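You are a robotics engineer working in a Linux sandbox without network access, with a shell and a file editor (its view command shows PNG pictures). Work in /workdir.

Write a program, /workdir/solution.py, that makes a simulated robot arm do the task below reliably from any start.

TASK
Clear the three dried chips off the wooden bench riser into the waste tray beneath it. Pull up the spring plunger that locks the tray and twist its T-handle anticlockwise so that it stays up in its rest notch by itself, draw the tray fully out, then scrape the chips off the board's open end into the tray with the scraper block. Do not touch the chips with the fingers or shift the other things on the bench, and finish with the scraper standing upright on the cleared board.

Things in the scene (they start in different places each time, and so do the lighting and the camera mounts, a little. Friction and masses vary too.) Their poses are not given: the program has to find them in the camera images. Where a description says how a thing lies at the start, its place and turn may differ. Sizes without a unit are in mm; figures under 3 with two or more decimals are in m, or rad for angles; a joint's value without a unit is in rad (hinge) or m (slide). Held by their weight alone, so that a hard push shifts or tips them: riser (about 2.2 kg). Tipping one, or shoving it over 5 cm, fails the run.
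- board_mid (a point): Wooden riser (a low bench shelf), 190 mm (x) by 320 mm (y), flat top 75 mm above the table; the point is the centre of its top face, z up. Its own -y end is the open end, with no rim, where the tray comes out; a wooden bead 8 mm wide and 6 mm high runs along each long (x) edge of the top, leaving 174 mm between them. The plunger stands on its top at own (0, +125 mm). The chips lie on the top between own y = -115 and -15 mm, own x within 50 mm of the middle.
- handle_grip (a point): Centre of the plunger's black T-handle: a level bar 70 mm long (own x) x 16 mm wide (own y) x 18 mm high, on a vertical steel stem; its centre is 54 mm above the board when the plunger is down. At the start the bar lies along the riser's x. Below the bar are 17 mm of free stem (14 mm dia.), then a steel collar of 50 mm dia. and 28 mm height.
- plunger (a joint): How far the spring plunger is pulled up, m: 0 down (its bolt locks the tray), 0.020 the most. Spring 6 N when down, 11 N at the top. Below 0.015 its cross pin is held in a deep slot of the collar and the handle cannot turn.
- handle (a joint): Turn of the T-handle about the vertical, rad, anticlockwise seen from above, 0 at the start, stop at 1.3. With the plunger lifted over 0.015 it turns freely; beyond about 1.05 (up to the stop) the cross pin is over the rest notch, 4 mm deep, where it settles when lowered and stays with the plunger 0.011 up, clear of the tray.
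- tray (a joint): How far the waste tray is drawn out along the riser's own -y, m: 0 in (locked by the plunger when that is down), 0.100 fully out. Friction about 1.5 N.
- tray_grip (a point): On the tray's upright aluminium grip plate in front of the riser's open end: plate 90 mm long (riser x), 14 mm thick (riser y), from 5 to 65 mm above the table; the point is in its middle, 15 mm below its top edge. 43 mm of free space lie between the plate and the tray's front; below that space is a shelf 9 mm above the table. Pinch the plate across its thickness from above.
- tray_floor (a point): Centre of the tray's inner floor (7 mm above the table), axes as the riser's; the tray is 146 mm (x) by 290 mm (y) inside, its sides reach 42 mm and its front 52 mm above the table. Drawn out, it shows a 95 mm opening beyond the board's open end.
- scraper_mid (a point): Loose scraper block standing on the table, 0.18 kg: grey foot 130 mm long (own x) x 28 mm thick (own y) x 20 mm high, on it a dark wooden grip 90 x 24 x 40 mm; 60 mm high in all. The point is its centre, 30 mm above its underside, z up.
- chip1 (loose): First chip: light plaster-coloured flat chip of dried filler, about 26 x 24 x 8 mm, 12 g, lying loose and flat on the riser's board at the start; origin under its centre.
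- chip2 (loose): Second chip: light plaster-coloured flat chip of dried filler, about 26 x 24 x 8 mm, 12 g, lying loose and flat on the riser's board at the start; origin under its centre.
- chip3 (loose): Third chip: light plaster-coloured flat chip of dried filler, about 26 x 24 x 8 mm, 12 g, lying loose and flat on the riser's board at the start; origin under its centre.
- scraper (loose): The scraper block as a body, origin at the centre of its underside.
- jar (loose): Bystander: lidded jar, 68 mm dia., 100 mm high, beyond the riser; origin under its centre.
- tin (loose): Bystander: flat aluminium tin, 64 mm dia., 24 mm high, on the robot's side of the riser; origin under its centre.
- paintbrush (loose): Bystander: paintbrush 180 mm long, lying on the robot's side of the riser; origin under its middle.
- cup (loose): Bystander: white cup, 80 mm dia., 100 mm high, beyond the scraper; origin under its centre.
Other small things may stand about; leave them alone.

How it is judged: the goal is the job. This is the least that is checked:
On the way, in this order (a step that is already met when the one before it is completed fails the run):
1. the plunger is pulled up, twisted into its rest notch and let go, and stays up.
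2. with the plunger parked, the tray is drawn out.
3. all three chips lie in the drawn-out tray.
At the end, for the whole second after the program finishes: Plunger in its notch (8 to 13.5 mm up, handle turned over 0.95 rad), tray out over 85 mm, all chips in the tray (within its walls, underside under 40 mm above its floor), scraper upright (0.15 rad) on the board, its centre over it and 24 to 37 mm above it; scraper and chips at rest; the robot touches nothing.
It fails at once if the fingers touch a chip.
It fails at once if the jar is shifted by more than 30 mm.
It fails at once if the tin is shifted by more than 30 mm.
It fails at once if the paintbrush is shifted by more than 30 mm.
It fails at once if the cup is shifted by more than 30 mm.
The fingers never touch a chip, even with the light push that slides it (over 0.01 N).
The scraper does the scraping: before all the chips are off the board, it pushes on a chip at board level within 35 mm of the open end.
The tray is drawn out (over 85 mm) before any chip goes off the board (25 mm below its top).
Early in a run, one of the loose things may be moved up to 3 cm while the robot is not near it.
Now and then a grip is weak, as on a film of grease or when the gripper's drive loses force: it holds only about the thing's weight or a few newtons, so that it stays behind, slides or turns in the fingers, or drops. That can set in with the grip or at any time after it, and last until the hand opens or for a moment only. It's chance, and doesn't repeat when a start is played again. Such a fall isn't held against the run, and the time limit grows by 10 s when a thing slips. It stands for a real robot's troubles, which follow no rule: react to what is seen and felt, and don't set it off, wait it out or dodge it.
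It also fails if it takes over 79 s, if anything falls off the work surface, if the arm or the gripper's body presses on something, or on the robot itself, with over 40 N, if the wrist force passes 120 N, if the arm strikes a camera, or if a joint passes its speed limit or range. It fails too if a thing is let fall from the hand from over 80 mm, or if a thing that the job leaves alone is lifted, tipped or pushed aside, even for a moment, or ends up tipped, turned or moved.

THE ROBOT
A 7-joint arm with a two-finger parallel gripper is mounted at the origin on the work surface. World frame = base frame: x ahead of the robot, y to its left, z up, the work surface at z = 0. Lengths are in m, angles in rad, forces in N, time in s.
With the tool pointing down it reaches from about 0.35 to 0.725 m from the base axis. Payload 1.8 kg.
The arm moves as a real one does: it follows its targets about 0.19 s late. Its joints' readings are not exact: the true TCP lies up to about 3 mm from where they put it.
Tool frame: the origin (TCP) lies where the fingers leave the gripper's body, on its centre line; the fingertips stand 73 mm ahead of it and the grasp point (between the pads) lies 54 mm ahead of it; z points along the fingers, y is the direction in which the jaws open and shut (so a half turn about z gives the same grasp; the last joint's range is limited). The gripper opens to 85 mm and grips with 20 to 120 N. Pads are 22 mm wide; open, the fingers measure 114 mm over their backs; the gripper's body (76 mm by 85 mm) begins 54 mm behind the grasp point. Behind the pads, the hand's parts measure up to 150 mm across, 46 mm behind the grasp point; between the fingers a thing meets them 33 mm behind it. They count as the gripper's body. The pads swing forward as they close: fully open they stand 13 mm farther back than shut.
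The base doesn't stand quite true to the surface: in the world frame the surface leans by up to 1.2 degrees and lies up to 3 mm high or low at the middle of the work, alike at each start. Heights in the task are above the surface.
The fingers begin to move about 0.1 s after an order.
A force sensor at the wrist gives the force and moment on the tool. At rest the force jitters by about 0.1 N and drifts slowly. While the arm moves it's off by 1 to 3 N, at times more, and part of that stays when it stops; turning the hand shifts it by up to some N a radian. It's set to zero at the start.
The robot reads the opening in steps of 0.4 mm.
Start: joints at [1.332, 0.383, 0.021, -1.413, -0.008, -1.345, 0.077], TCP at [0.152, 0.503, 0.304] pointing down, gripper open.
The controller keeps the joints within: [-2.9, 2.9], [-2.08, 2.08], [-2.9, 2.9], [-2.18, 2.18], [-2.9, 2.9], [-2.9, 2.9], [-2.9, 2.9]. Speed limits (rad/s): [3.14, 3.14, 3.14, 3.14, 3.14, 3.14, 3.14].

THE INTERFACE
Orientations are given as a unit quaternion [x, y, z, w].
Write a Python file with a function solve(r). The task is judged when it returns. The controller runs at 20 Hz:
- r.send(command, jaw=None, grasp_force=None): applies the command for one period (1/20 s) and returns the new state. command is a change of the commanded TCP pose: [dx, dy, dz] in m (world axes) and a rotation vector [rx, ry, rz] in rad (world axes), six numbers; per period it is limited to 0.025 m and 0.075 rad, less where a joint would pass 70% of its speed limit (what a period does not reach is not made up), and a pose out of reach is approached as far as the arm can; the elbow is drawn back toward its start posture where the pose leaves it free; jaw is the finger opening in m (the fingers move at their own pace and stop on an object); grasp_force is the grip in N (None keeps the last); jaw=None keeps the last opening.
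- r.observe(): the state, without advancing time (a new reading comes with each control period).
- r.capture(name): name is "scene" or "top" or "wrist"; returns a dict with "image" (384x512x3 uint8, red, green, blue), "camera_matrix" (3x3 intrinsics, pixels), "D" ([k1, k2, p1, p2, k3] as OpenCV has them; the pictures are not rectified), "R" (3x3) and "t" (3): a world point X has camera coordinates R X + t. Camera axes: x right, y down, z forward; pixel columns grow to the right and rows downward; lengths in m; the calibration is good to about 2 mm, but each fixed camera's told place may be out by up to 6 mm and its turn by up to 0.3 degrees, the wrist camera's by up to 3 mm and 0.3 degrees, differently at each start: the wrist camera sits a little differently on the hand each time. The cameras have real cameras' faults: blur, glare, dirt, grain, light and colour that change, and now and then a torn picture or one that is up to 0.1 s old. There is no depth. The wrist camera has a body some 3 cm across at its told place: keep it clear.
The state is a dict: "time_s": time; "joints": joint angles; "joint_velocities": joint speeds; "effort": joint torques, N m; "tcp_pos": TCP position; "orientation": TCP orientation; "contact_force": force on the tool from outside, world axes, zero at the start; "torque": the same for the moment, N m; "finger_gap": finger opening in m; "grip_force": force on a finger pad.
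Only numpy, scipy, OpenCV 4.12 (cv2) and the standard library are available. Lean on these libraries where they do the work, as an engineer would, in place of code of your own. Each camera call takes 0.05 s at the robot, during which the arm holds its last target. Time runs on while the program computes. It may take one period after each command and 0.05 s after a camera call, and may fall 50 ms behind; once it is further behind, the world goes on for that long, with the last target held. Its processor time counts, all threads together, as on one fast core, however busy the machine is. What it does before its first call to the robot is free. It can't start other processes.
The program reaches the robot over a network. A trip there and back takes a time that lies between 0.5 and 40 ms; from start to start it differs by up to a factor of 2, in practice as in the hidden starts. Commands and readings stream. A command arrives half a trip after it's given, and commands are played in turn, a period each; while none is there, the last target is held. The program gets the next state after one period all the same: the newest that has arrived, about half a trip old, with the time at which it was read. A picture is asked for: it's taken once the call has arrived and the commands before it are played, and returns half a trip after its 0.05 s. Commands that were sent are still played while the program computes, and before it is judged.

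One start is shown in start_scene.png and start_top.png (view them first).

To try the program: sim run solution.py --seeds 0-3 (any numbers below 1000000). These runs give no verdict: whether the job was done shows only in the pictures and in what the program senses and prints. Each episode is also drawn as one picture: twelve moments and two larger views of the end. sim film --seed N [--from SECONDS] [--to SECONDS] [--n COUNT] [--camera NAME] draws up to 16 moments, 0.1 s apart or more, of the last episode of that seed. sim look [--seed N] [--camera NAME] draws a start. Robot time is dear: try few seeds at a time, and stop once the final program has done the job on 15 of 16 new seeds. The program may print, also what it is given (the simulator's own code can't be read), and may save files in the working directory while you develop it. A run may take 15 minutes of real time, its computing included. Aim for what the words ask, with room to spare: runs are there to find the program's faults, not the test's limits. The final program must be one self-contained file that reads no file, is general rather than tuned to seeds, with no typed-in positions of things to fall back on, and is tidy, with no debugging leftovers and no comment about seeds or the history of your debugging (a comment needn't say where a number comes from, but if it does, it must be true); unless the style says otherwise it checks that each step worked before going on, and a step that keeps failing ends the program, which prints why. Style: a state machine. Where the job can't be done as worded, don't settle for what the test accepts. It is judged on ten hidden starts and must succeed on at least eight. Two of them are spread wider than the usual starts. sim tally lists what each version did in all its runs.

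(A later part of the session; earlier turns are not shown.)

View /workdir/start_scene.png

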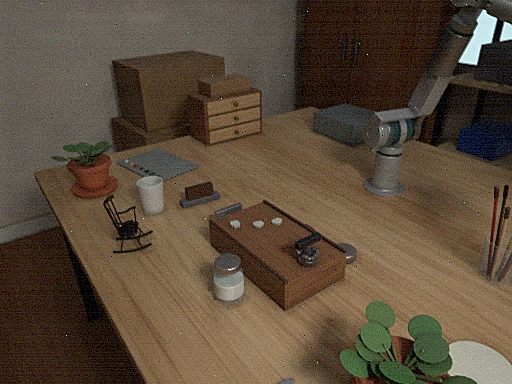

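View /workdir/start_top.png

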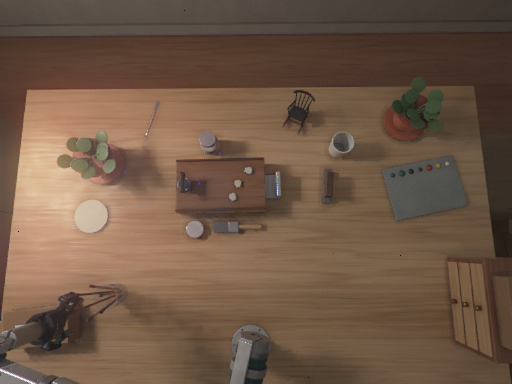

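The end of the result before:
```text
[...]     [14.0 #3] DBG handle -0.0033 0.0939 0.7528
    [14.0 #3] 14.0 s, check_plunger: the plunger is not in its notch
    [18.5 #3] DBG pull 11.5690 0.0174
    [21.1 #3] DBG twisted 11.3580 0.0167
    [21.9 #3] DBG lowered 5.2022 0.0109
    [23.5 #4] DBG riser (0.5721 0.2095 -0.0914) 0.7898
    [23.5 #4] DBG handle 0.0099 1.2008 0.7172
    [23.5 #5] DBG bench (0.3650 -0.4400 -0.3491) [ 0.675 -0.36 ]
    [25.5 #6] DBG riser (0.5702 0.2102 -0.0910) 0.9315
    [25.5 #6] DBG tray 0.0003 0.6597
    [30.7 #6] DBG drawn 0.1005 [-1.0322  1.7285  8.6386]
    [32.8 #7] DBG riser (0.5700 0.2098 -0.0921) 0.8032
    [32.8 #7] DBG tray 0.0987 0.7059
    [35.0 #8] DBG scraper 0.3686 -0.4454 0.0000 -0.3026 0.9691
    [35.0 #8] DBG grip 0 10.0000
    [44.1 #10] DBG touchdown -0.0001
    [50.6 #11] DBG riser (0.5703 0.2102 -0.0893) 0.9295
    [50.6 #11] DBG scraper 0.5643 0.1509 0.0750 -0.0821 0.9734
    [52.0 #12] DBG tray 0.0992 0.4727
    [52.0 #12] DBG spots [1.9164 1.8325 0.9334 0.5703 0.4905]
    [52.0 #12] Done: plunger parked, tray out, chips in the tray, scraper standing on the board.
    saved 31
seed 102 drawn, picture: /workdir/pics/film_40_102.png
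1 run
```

```bash
cd /workdir; python3 -m pyflakes solution.py 2>/dev/null; grep -nE "DBG|seed|pickle|open\(" solution.py; sim run solution.py --seeds 2000-2015 | tee final.txt
```

```text
seed 2000: ran (50.49 s, 0.94 s of it while the program computed)
  peaks (forces smoothed over 0.04 s; joint_speed as a share of its limit): {'wrist_N': 11.87, 'joint_speed': 0.35}
  printed:
    33.8 s, carry_scraper: the scraper does not meet the board as it should
    Done: plunger parked, tray out, chips in the tray, scraper standing on the board.
seed 2001: ran (44.91 s, 0.88 s of it while the program computed)
  peaks (forces smoothed over 0.04 s; joint_speed as a share of its limit): {'wrist_N': 11.94, 'joint_speed': 0.35}
  printed:
    Done: plunger parked, tray out, chips in the tray, scraper standing on the board.
seed 2002: ran (44.48 s, 0.92 s of it while the program computed)
  peaks (forces smoothed over 0.04 s; joint_speed as a share of its limit): {'wrist_N': 12.02, 'joint_speed': 0.35}
  printed:
    Done: plunger parked, tray out, chips in the tray, scraper standing on the board.
seed 2003: ran (44.03 s, 0.96 s of it while the program computed)
  peaks (forces smoothed over 0.04 s; joint_speed as a share of its limit): {'wrist_N': 12.01, 'joint_speed': 0.35}
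  printed:
    Done: plunger parked, tray out, chips in the tray, scraper standing on the board.
seed 2004: ran (45.23 s, 0.93 s of it while the program computed)
  peaks (forces smoothed over 0.04 s; joint_speed as a share of its limit): {'wrist_N': 11.97, 'joint_speed': 0.35}
  printed:
    Done: plunger parked, tray out, chips in the tray, scraper standing on the board.
seed 2005: ran (45.16 s, 0.96 s of it while the program computed)
  peaks (forces smoothed over 0.04 s; joint_speed as a share of its limit): {'wrist_N': 11.88, 'joint_speed': 0.35}
  printed:
    Done: plunger parked, tray out, chips in the tray, scraper standing on the board.
seed 2006: ran (48.14 s, 1.13 s of it while the program computed)
  peaks (forces smoothed over 0.04 s; joint_speed as a share of its limit): {'wrist_N': 11.97, 'joint_speed': 0.35}
  printed:
    42.6 s, inspect_tray: the tray is no longer fully out
    Done: plunger parked, tray out, chips in the tray, scraper standing on the board.
seed 2007: ran (45.16 s, 0.92 s of it while the program computed)
  peaks (forces smoothed over 0.04 s; joint_speed as a share of its limit): {'wrist_N': 11.81, 'joint_speed': 0.35}
  printed:
    Done: plunger parked, tray out, chips in the tray, scraper standing on the board.
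seed 2008: ran (49.17 s, 1.02 s of it while the program computed)
  peaks (forces smoothed over 0.04 s; joint_speed as a share of its limit): {'wrist_N': 11.92, 'joint_speed': 0.35}
  printed:
    30.1 s, grip_scraper: the scraper slipped in the fingers
    Done: plunger parked, tray out, chips in the tray, scraper standing on the board.
seed 2009: ran (45.48 s, 1.02 s of it while the program computed)
  peaks (forces smoothed over 0.04 s; joint_speed as a share of its limit): {'wrist_N': 11.93, 'joint_speed': 0.34}
  printed:
    43.0 s, inspect_tray: only 2 of the chips are seen in the tray
    Done: plunger parked, tray out, chips in the tray, scraper standing on the board.
seed 2010: ran (54.14 s, 1.27 s of it while the program computed)
  peaks (forces smoothed over 0.04 s; joint_speed as a share of its limit): {'wrist_N': 11.96, 'joint_speed': 0.45}
  printed:
    37.3 s, check_tray: the tray's grip plate is not seen
    Done: plunger parked, tray out, chips in the tray, scraper standing on the board.
seed 2011: ran (53.29 s, 1.06 s of it while the program computed)
  peaks (forces smoothed over 0.04 s; joint_speed as a share of its limit): {'wrist_N': 12.08, 'joint_speed': 0.52}
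  printed:
    Done: plunger parked, tray out, chips in the tray, scraper standing on the board.
seed 2012: ran (44.16 s, 0.93 s of it while the program computed)
  peaks (forces smoothed over 0.04 s; joint_speed as a share of its limit): {'wrist_N': 11.9, 'joint_speed': 0.36}
  printed:
    Done: plunger parked, tray out, chips in the tray, scraper standing on the board.
seed 2013: ran (55.41 s, 0.94 s of it while the program computed)
  peaks (forces smoothed over 0.04 s; joint_speed as a share of its limit): {'wrist_N': 11.89, 'joint_speed': 0.35}
  printed:
    33.9 s, carry_scraper: the scraper does not meet the board as it should
    39.5 s, grip_scraper: the scraper slipped in the fingers
    Done: plunger parked, tray out, chips in the tray, scraper standing on the board.
seed 2014: ran (48.08 s, 1.03 s of it while the program computed)
  peaks (forces smoothed over 0.04 s; joint_speed as a share of its limit): {'wrist_N': 11.96, 'joint_speed': 0.35}
  printed:
    29.4 s, grip_scraper: the scraper slipped in the fingers
    Done: plunger parked, tray out, chips in the tray, scraper standing on the board.
seed 2015: ran (47.68 s, 0.96 s of it while the program computed)
  peaks (forces smoothed over 0.04 s; joint_speed as a share of its limit): {'wrist_N': 11.92, 'joint_speed': 0.35}
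  printed:
    Done: plunger parked, tray out, chips in the tray, scraper standing on the board.
seed 2000 drawn, picture: /workdir/pics/film_56_2000.png
seed 2001 drawn, picture: /workdir/pics/film_56_2001.png
seed 2002 drawn, picture: /workdir/pics/film_56_2002.png
seed 2003 drawn, picture: /workdir/pics/film_56_2003.png
seed 2004 drawn, picture: /workdir/pics/film_56_2004.png
seed 2005 drawn, picture: /workdir/pics/film_56_2005.png
seed 2006 drawn, picture: /workdir/pics/film_56_2006.png
seed 2007 drawn, picture: /workdir/pics/film_56_2007.png
seed 2008 drawn, picture: /workdir/pics/film_56_2008.png
seed 2009 drawn, picture: /workdir/pics/film_56_2009.png
seed 2010 drawn, picture: /workdir/pics/film_56_2010.png
seed 2011 drawn, picture: /workdir/pics/film_56_2011.png
seed 2012 drawn, picture: /workdir/pics/film_56_2012.png
seed 2013 drawn, picture: /workdir/pics/film_56_2013.png
seed 2014 drawn, picture: /workdir/pics/film_56_2014.png
seed 2015 drawn, picture: /workdir/pics/film_56_2015.png
16 run
```

```bash
cd /workdir; python3 - <<'E'
import cv2,numpy as np
F=[cv2.imread(f'pics/film_56_{s}.png') for s in range(2000,2016)]
def t(ims,n,name):
    for i,m in enumerate(ims): cv2.putText(m,str(2000+i),(3,20),0,.6,(255,255,255),2)
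    cv2.imwrite(name,np.vstack([np.hstack(ims[i:i+n]) for i in range(0,len(ims),n)]))
t([f[675:1050,:500].copy() for f in F],4,'m.png')
t([np.hstack([cv2.resize(f[y+60:y+210,x+50:x+240],None,fx=1.35,fy=1.35,interpolation=cv2.INTER_CUBIC) for x,y in ((0,0),(900,450))]) for f in F],4,'m2.png')
t([cv2.resize(f[780:990,700:1100],None,fx=1.3,fy=1.3,interpolation=cv2.INTER_CUBIC) for f in F],4,'m3.png')
E
sim tally | tail -15
```

View /workdir/m.png

View /workdir/m2.png

View /workdir/m3.png

```text
versions 1-2: 7 runs
version 3, p2.py: 1 runs, on seeds 0; peak wrist force 12 N, highest fall 0 mm, largest shift of a thing to be left alone 0 mm
version 4, dev.py: 1 runs, on seeds 0; peak wrist force 14 N, highest fall 50 mm, largest shift of a thing to be left alone 0 mm
version 5, dev.py: 4 runs, on seeds 5-7,14; peak wrist force 13 N, highest fall 42 mm, largest shift of a thing to be left alone 0 mm
version 6, dev.py: 5 runs, on seeds 6,8-9,21-22; peak wrist force 12 N, highest fall 42 mm, largest shift of a thing to be left alone 0 mm
version 7, dev.py: 5 runs, on seeds 6,10-13; peak wrist force 12 N, highest fall 50 mm, largest shift of a thing to be left alone 0 mm
version 8, dev.py: 8 runs, on seeds 100-107; peak wrist force 12 N, highest fall 48 mm, largest shift of a thing to be left alone 0 mm
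version 9, dev.py: 5 runs, on seeds 6,19,25,27,30; peak wrist force 12 N, highest fall 47 mm, largest shift of a thing to be left alone 0 mm
version 10, drop.py: 1 runs, on seeds 100; peak wrist force 12 N, highest fall 33 mm, largest shift of a thing to be left alone 0 mm
version 11, drop.py: 1 runs, on seeds 101; peak wrist force 12 N, highest fall 93 mm, largest shift of a thing to be left alone 0 mm
version 12, drop.py: 1 runs, on seeds 105; peak wrist force 12 N, highest fall 10 mm, largest shift of a thing to be left alone 0 mm
version 13, drop.py: 1 runs, on seeds 102; peak wrist force 12 N, highest fall 35 mm, largest shift of a thing to be left alone 0 mm
version 14, solution.py as it stands: 16 runs, on seeds 2000-2015; peak wrist force 12 N, highest fall 47 mm, largest shift of a thing to be left alone 0 mm
```

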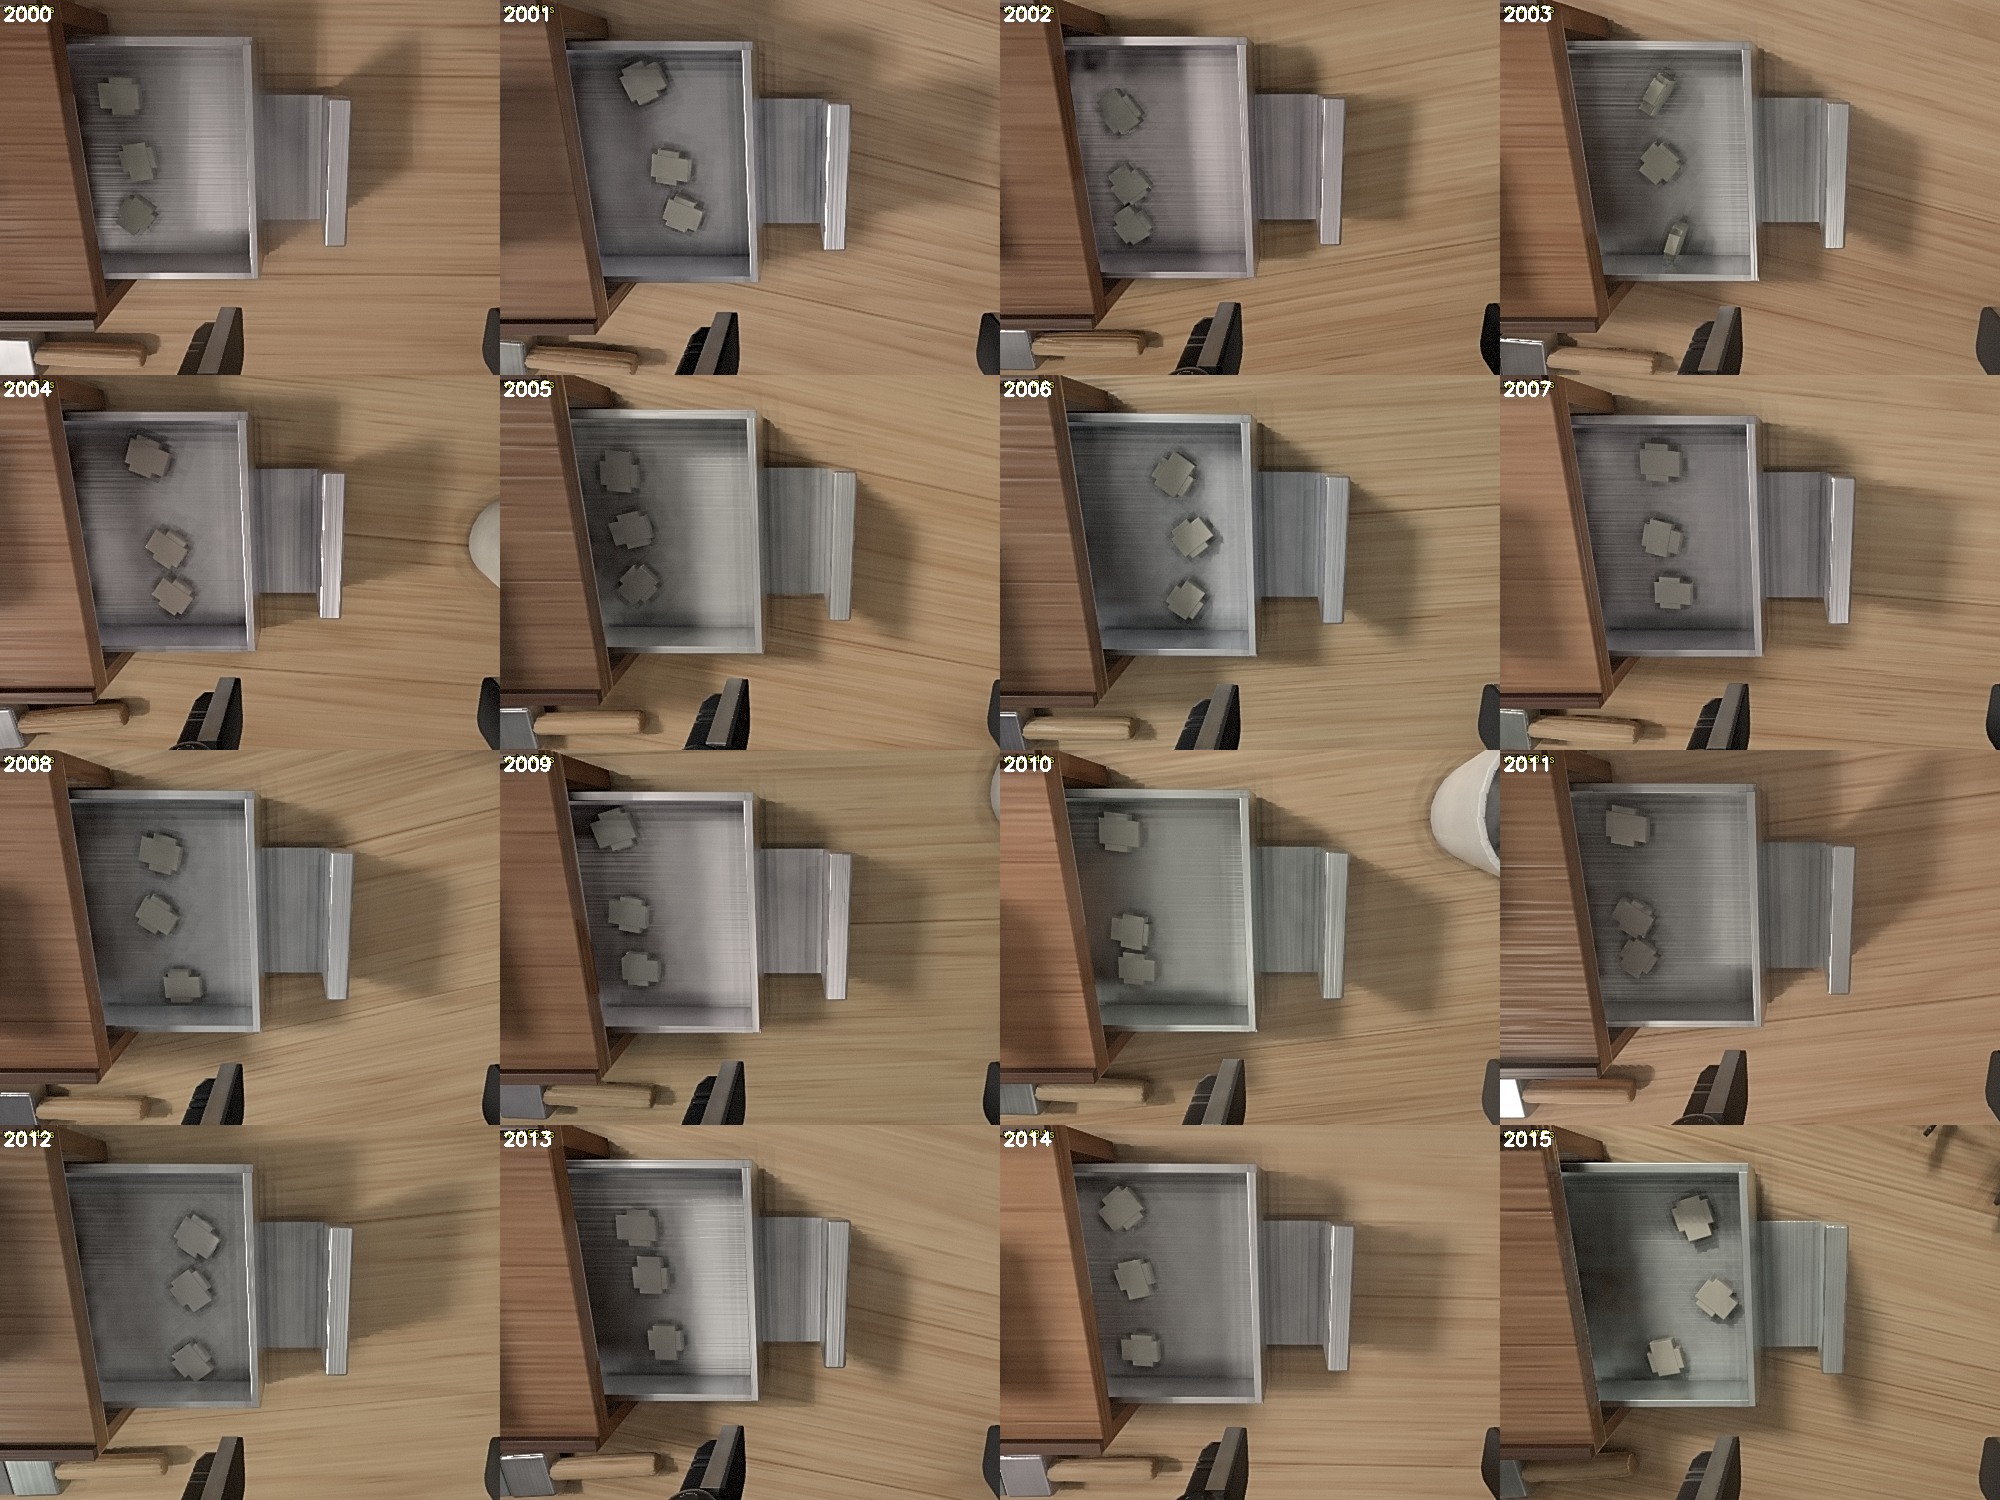

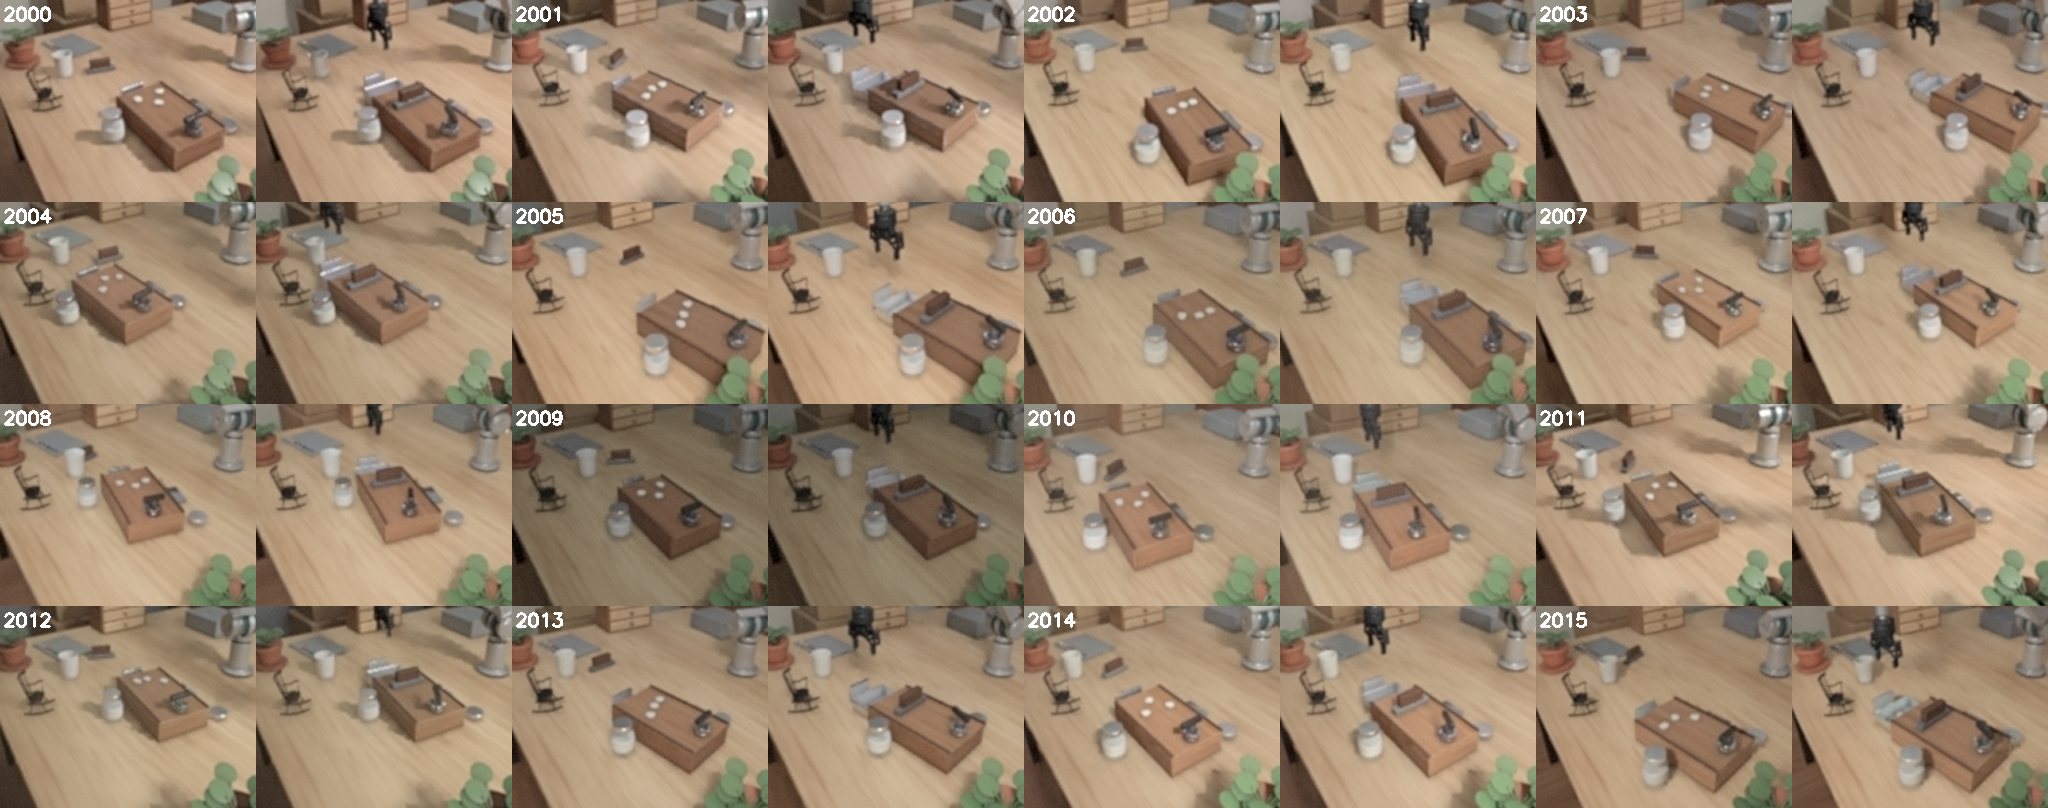

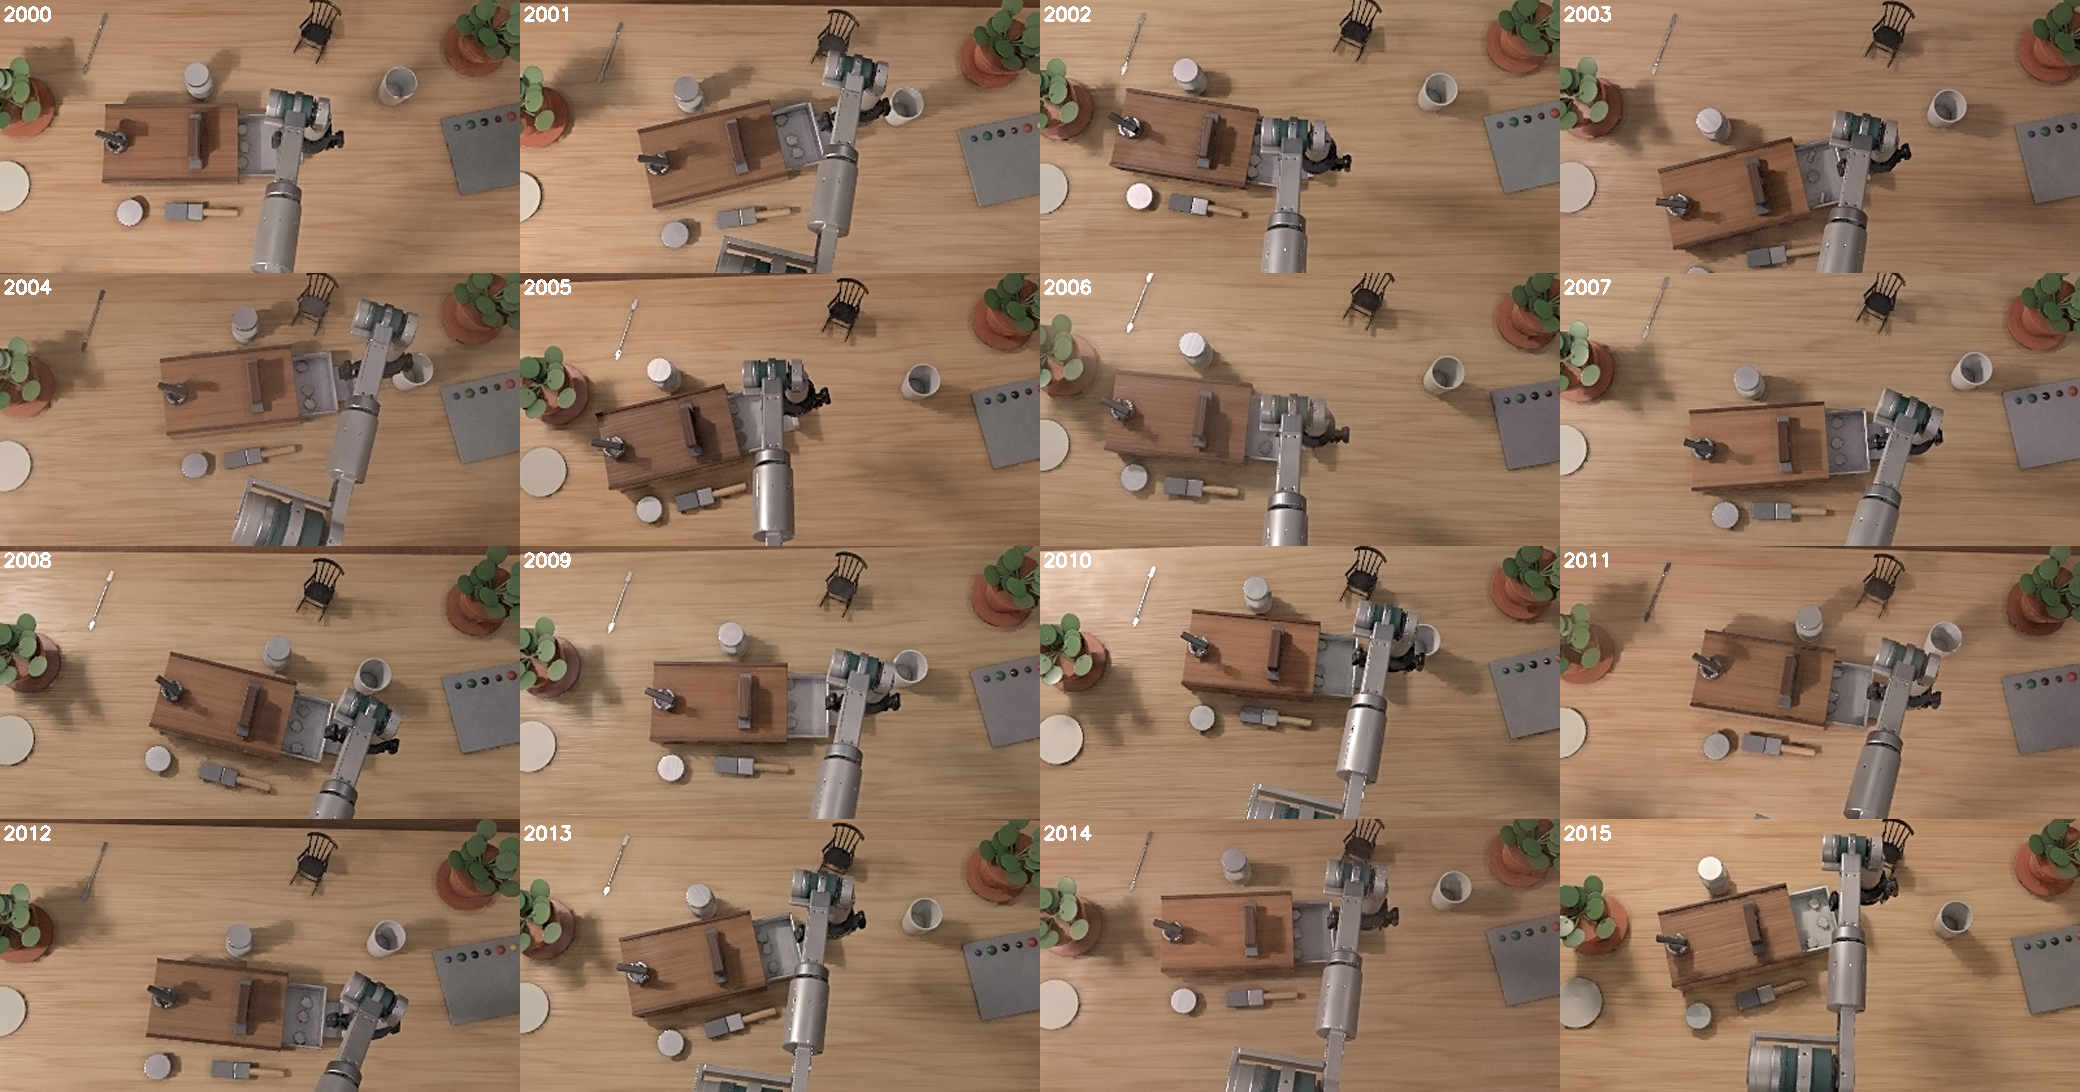

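```bash
cd /workdir; sim tally | tail -1; python3 -m py_compile solution.py && echo compiles; for s in 2000 2013; do f=$(sim film --seed $s --from 31.5 --to 35 --n 8 --camera wrist | cut -d' ' -f2); cp $f f$s.png; done; python3 -c "
import cv2,numpy as np
cv2.imwrite('m.png',np.vstack([cv2.imread('f2000.png'),cv2.imread('f2013.png')]))"
```

View /workdir/m.png

```text
version 14, solution.py as it stands: 16 runs, on seeds 2000-2015; peak wrist force 12 N, highest fall 47 mm, largest shift of a thing to be left alone 0 mm
compiles
```

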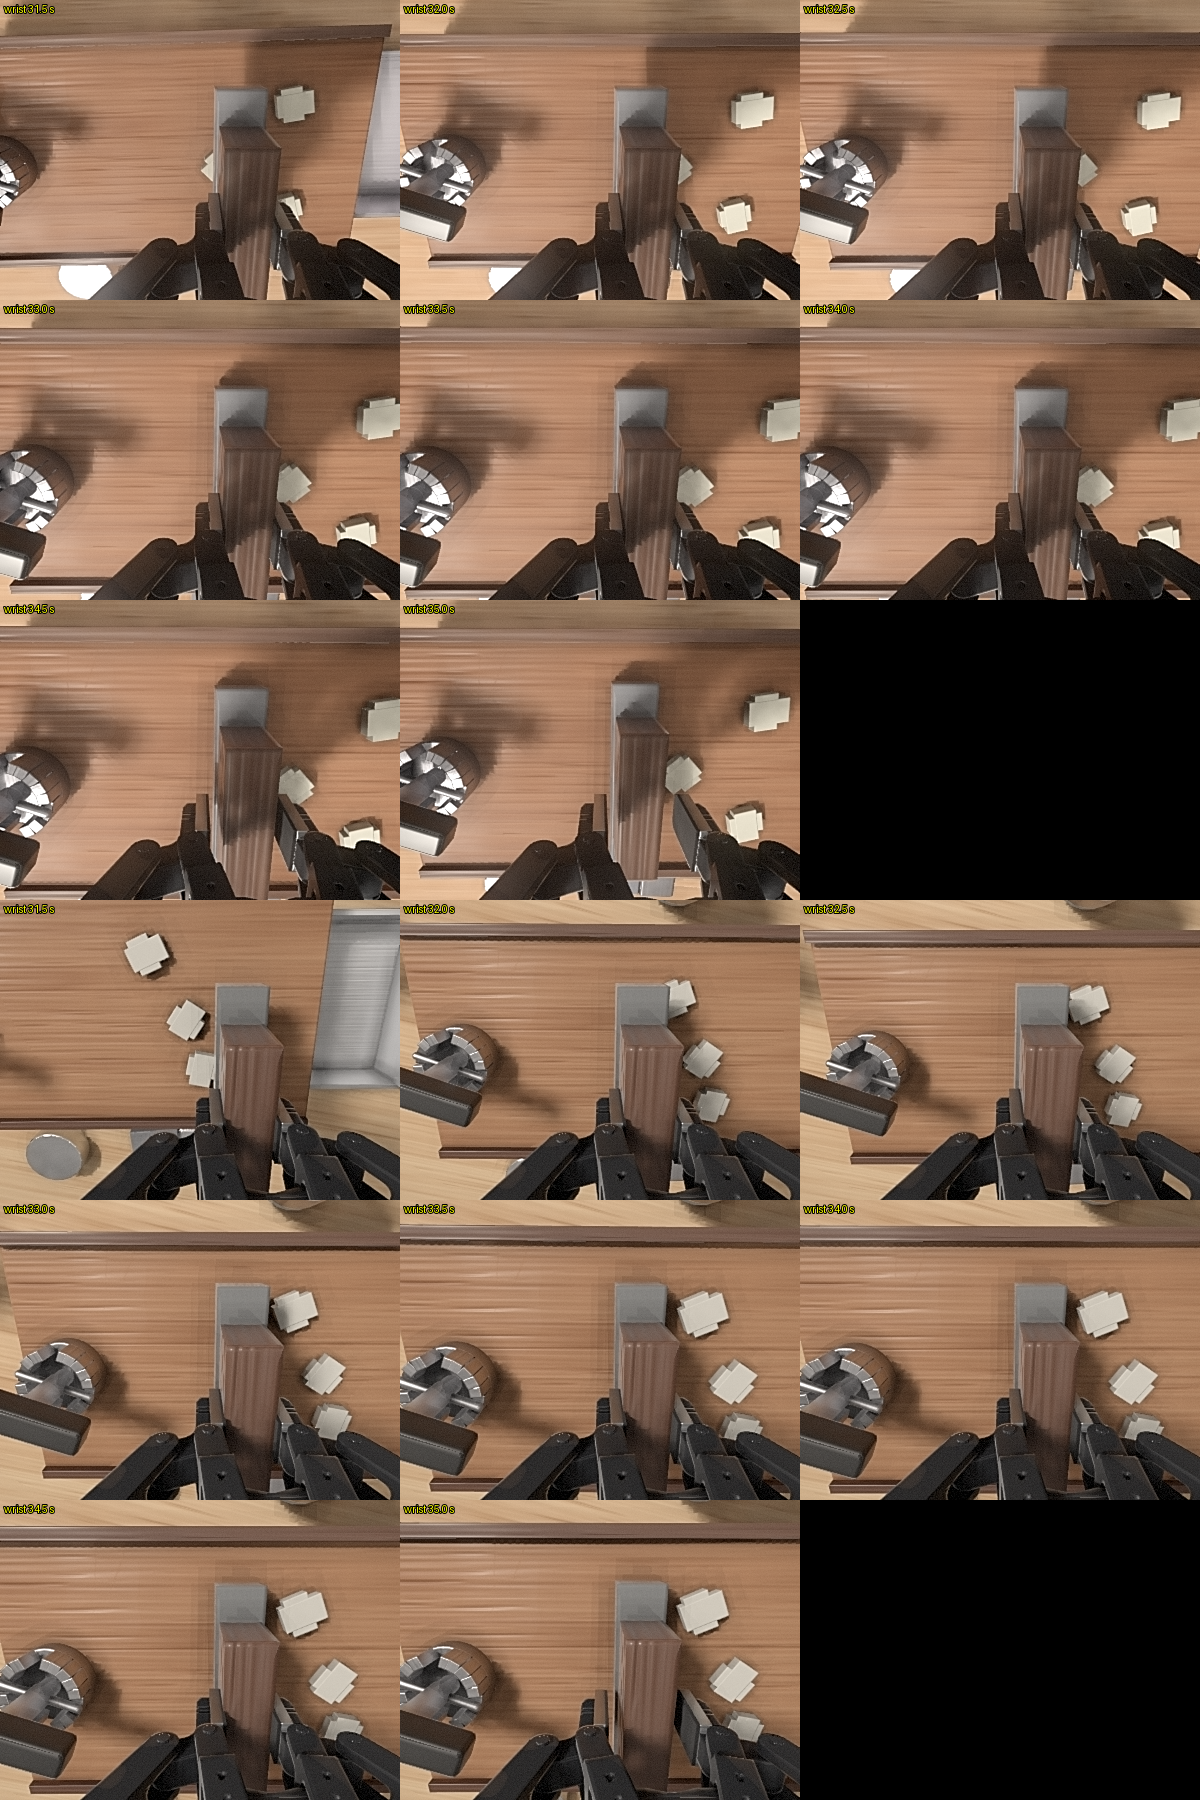

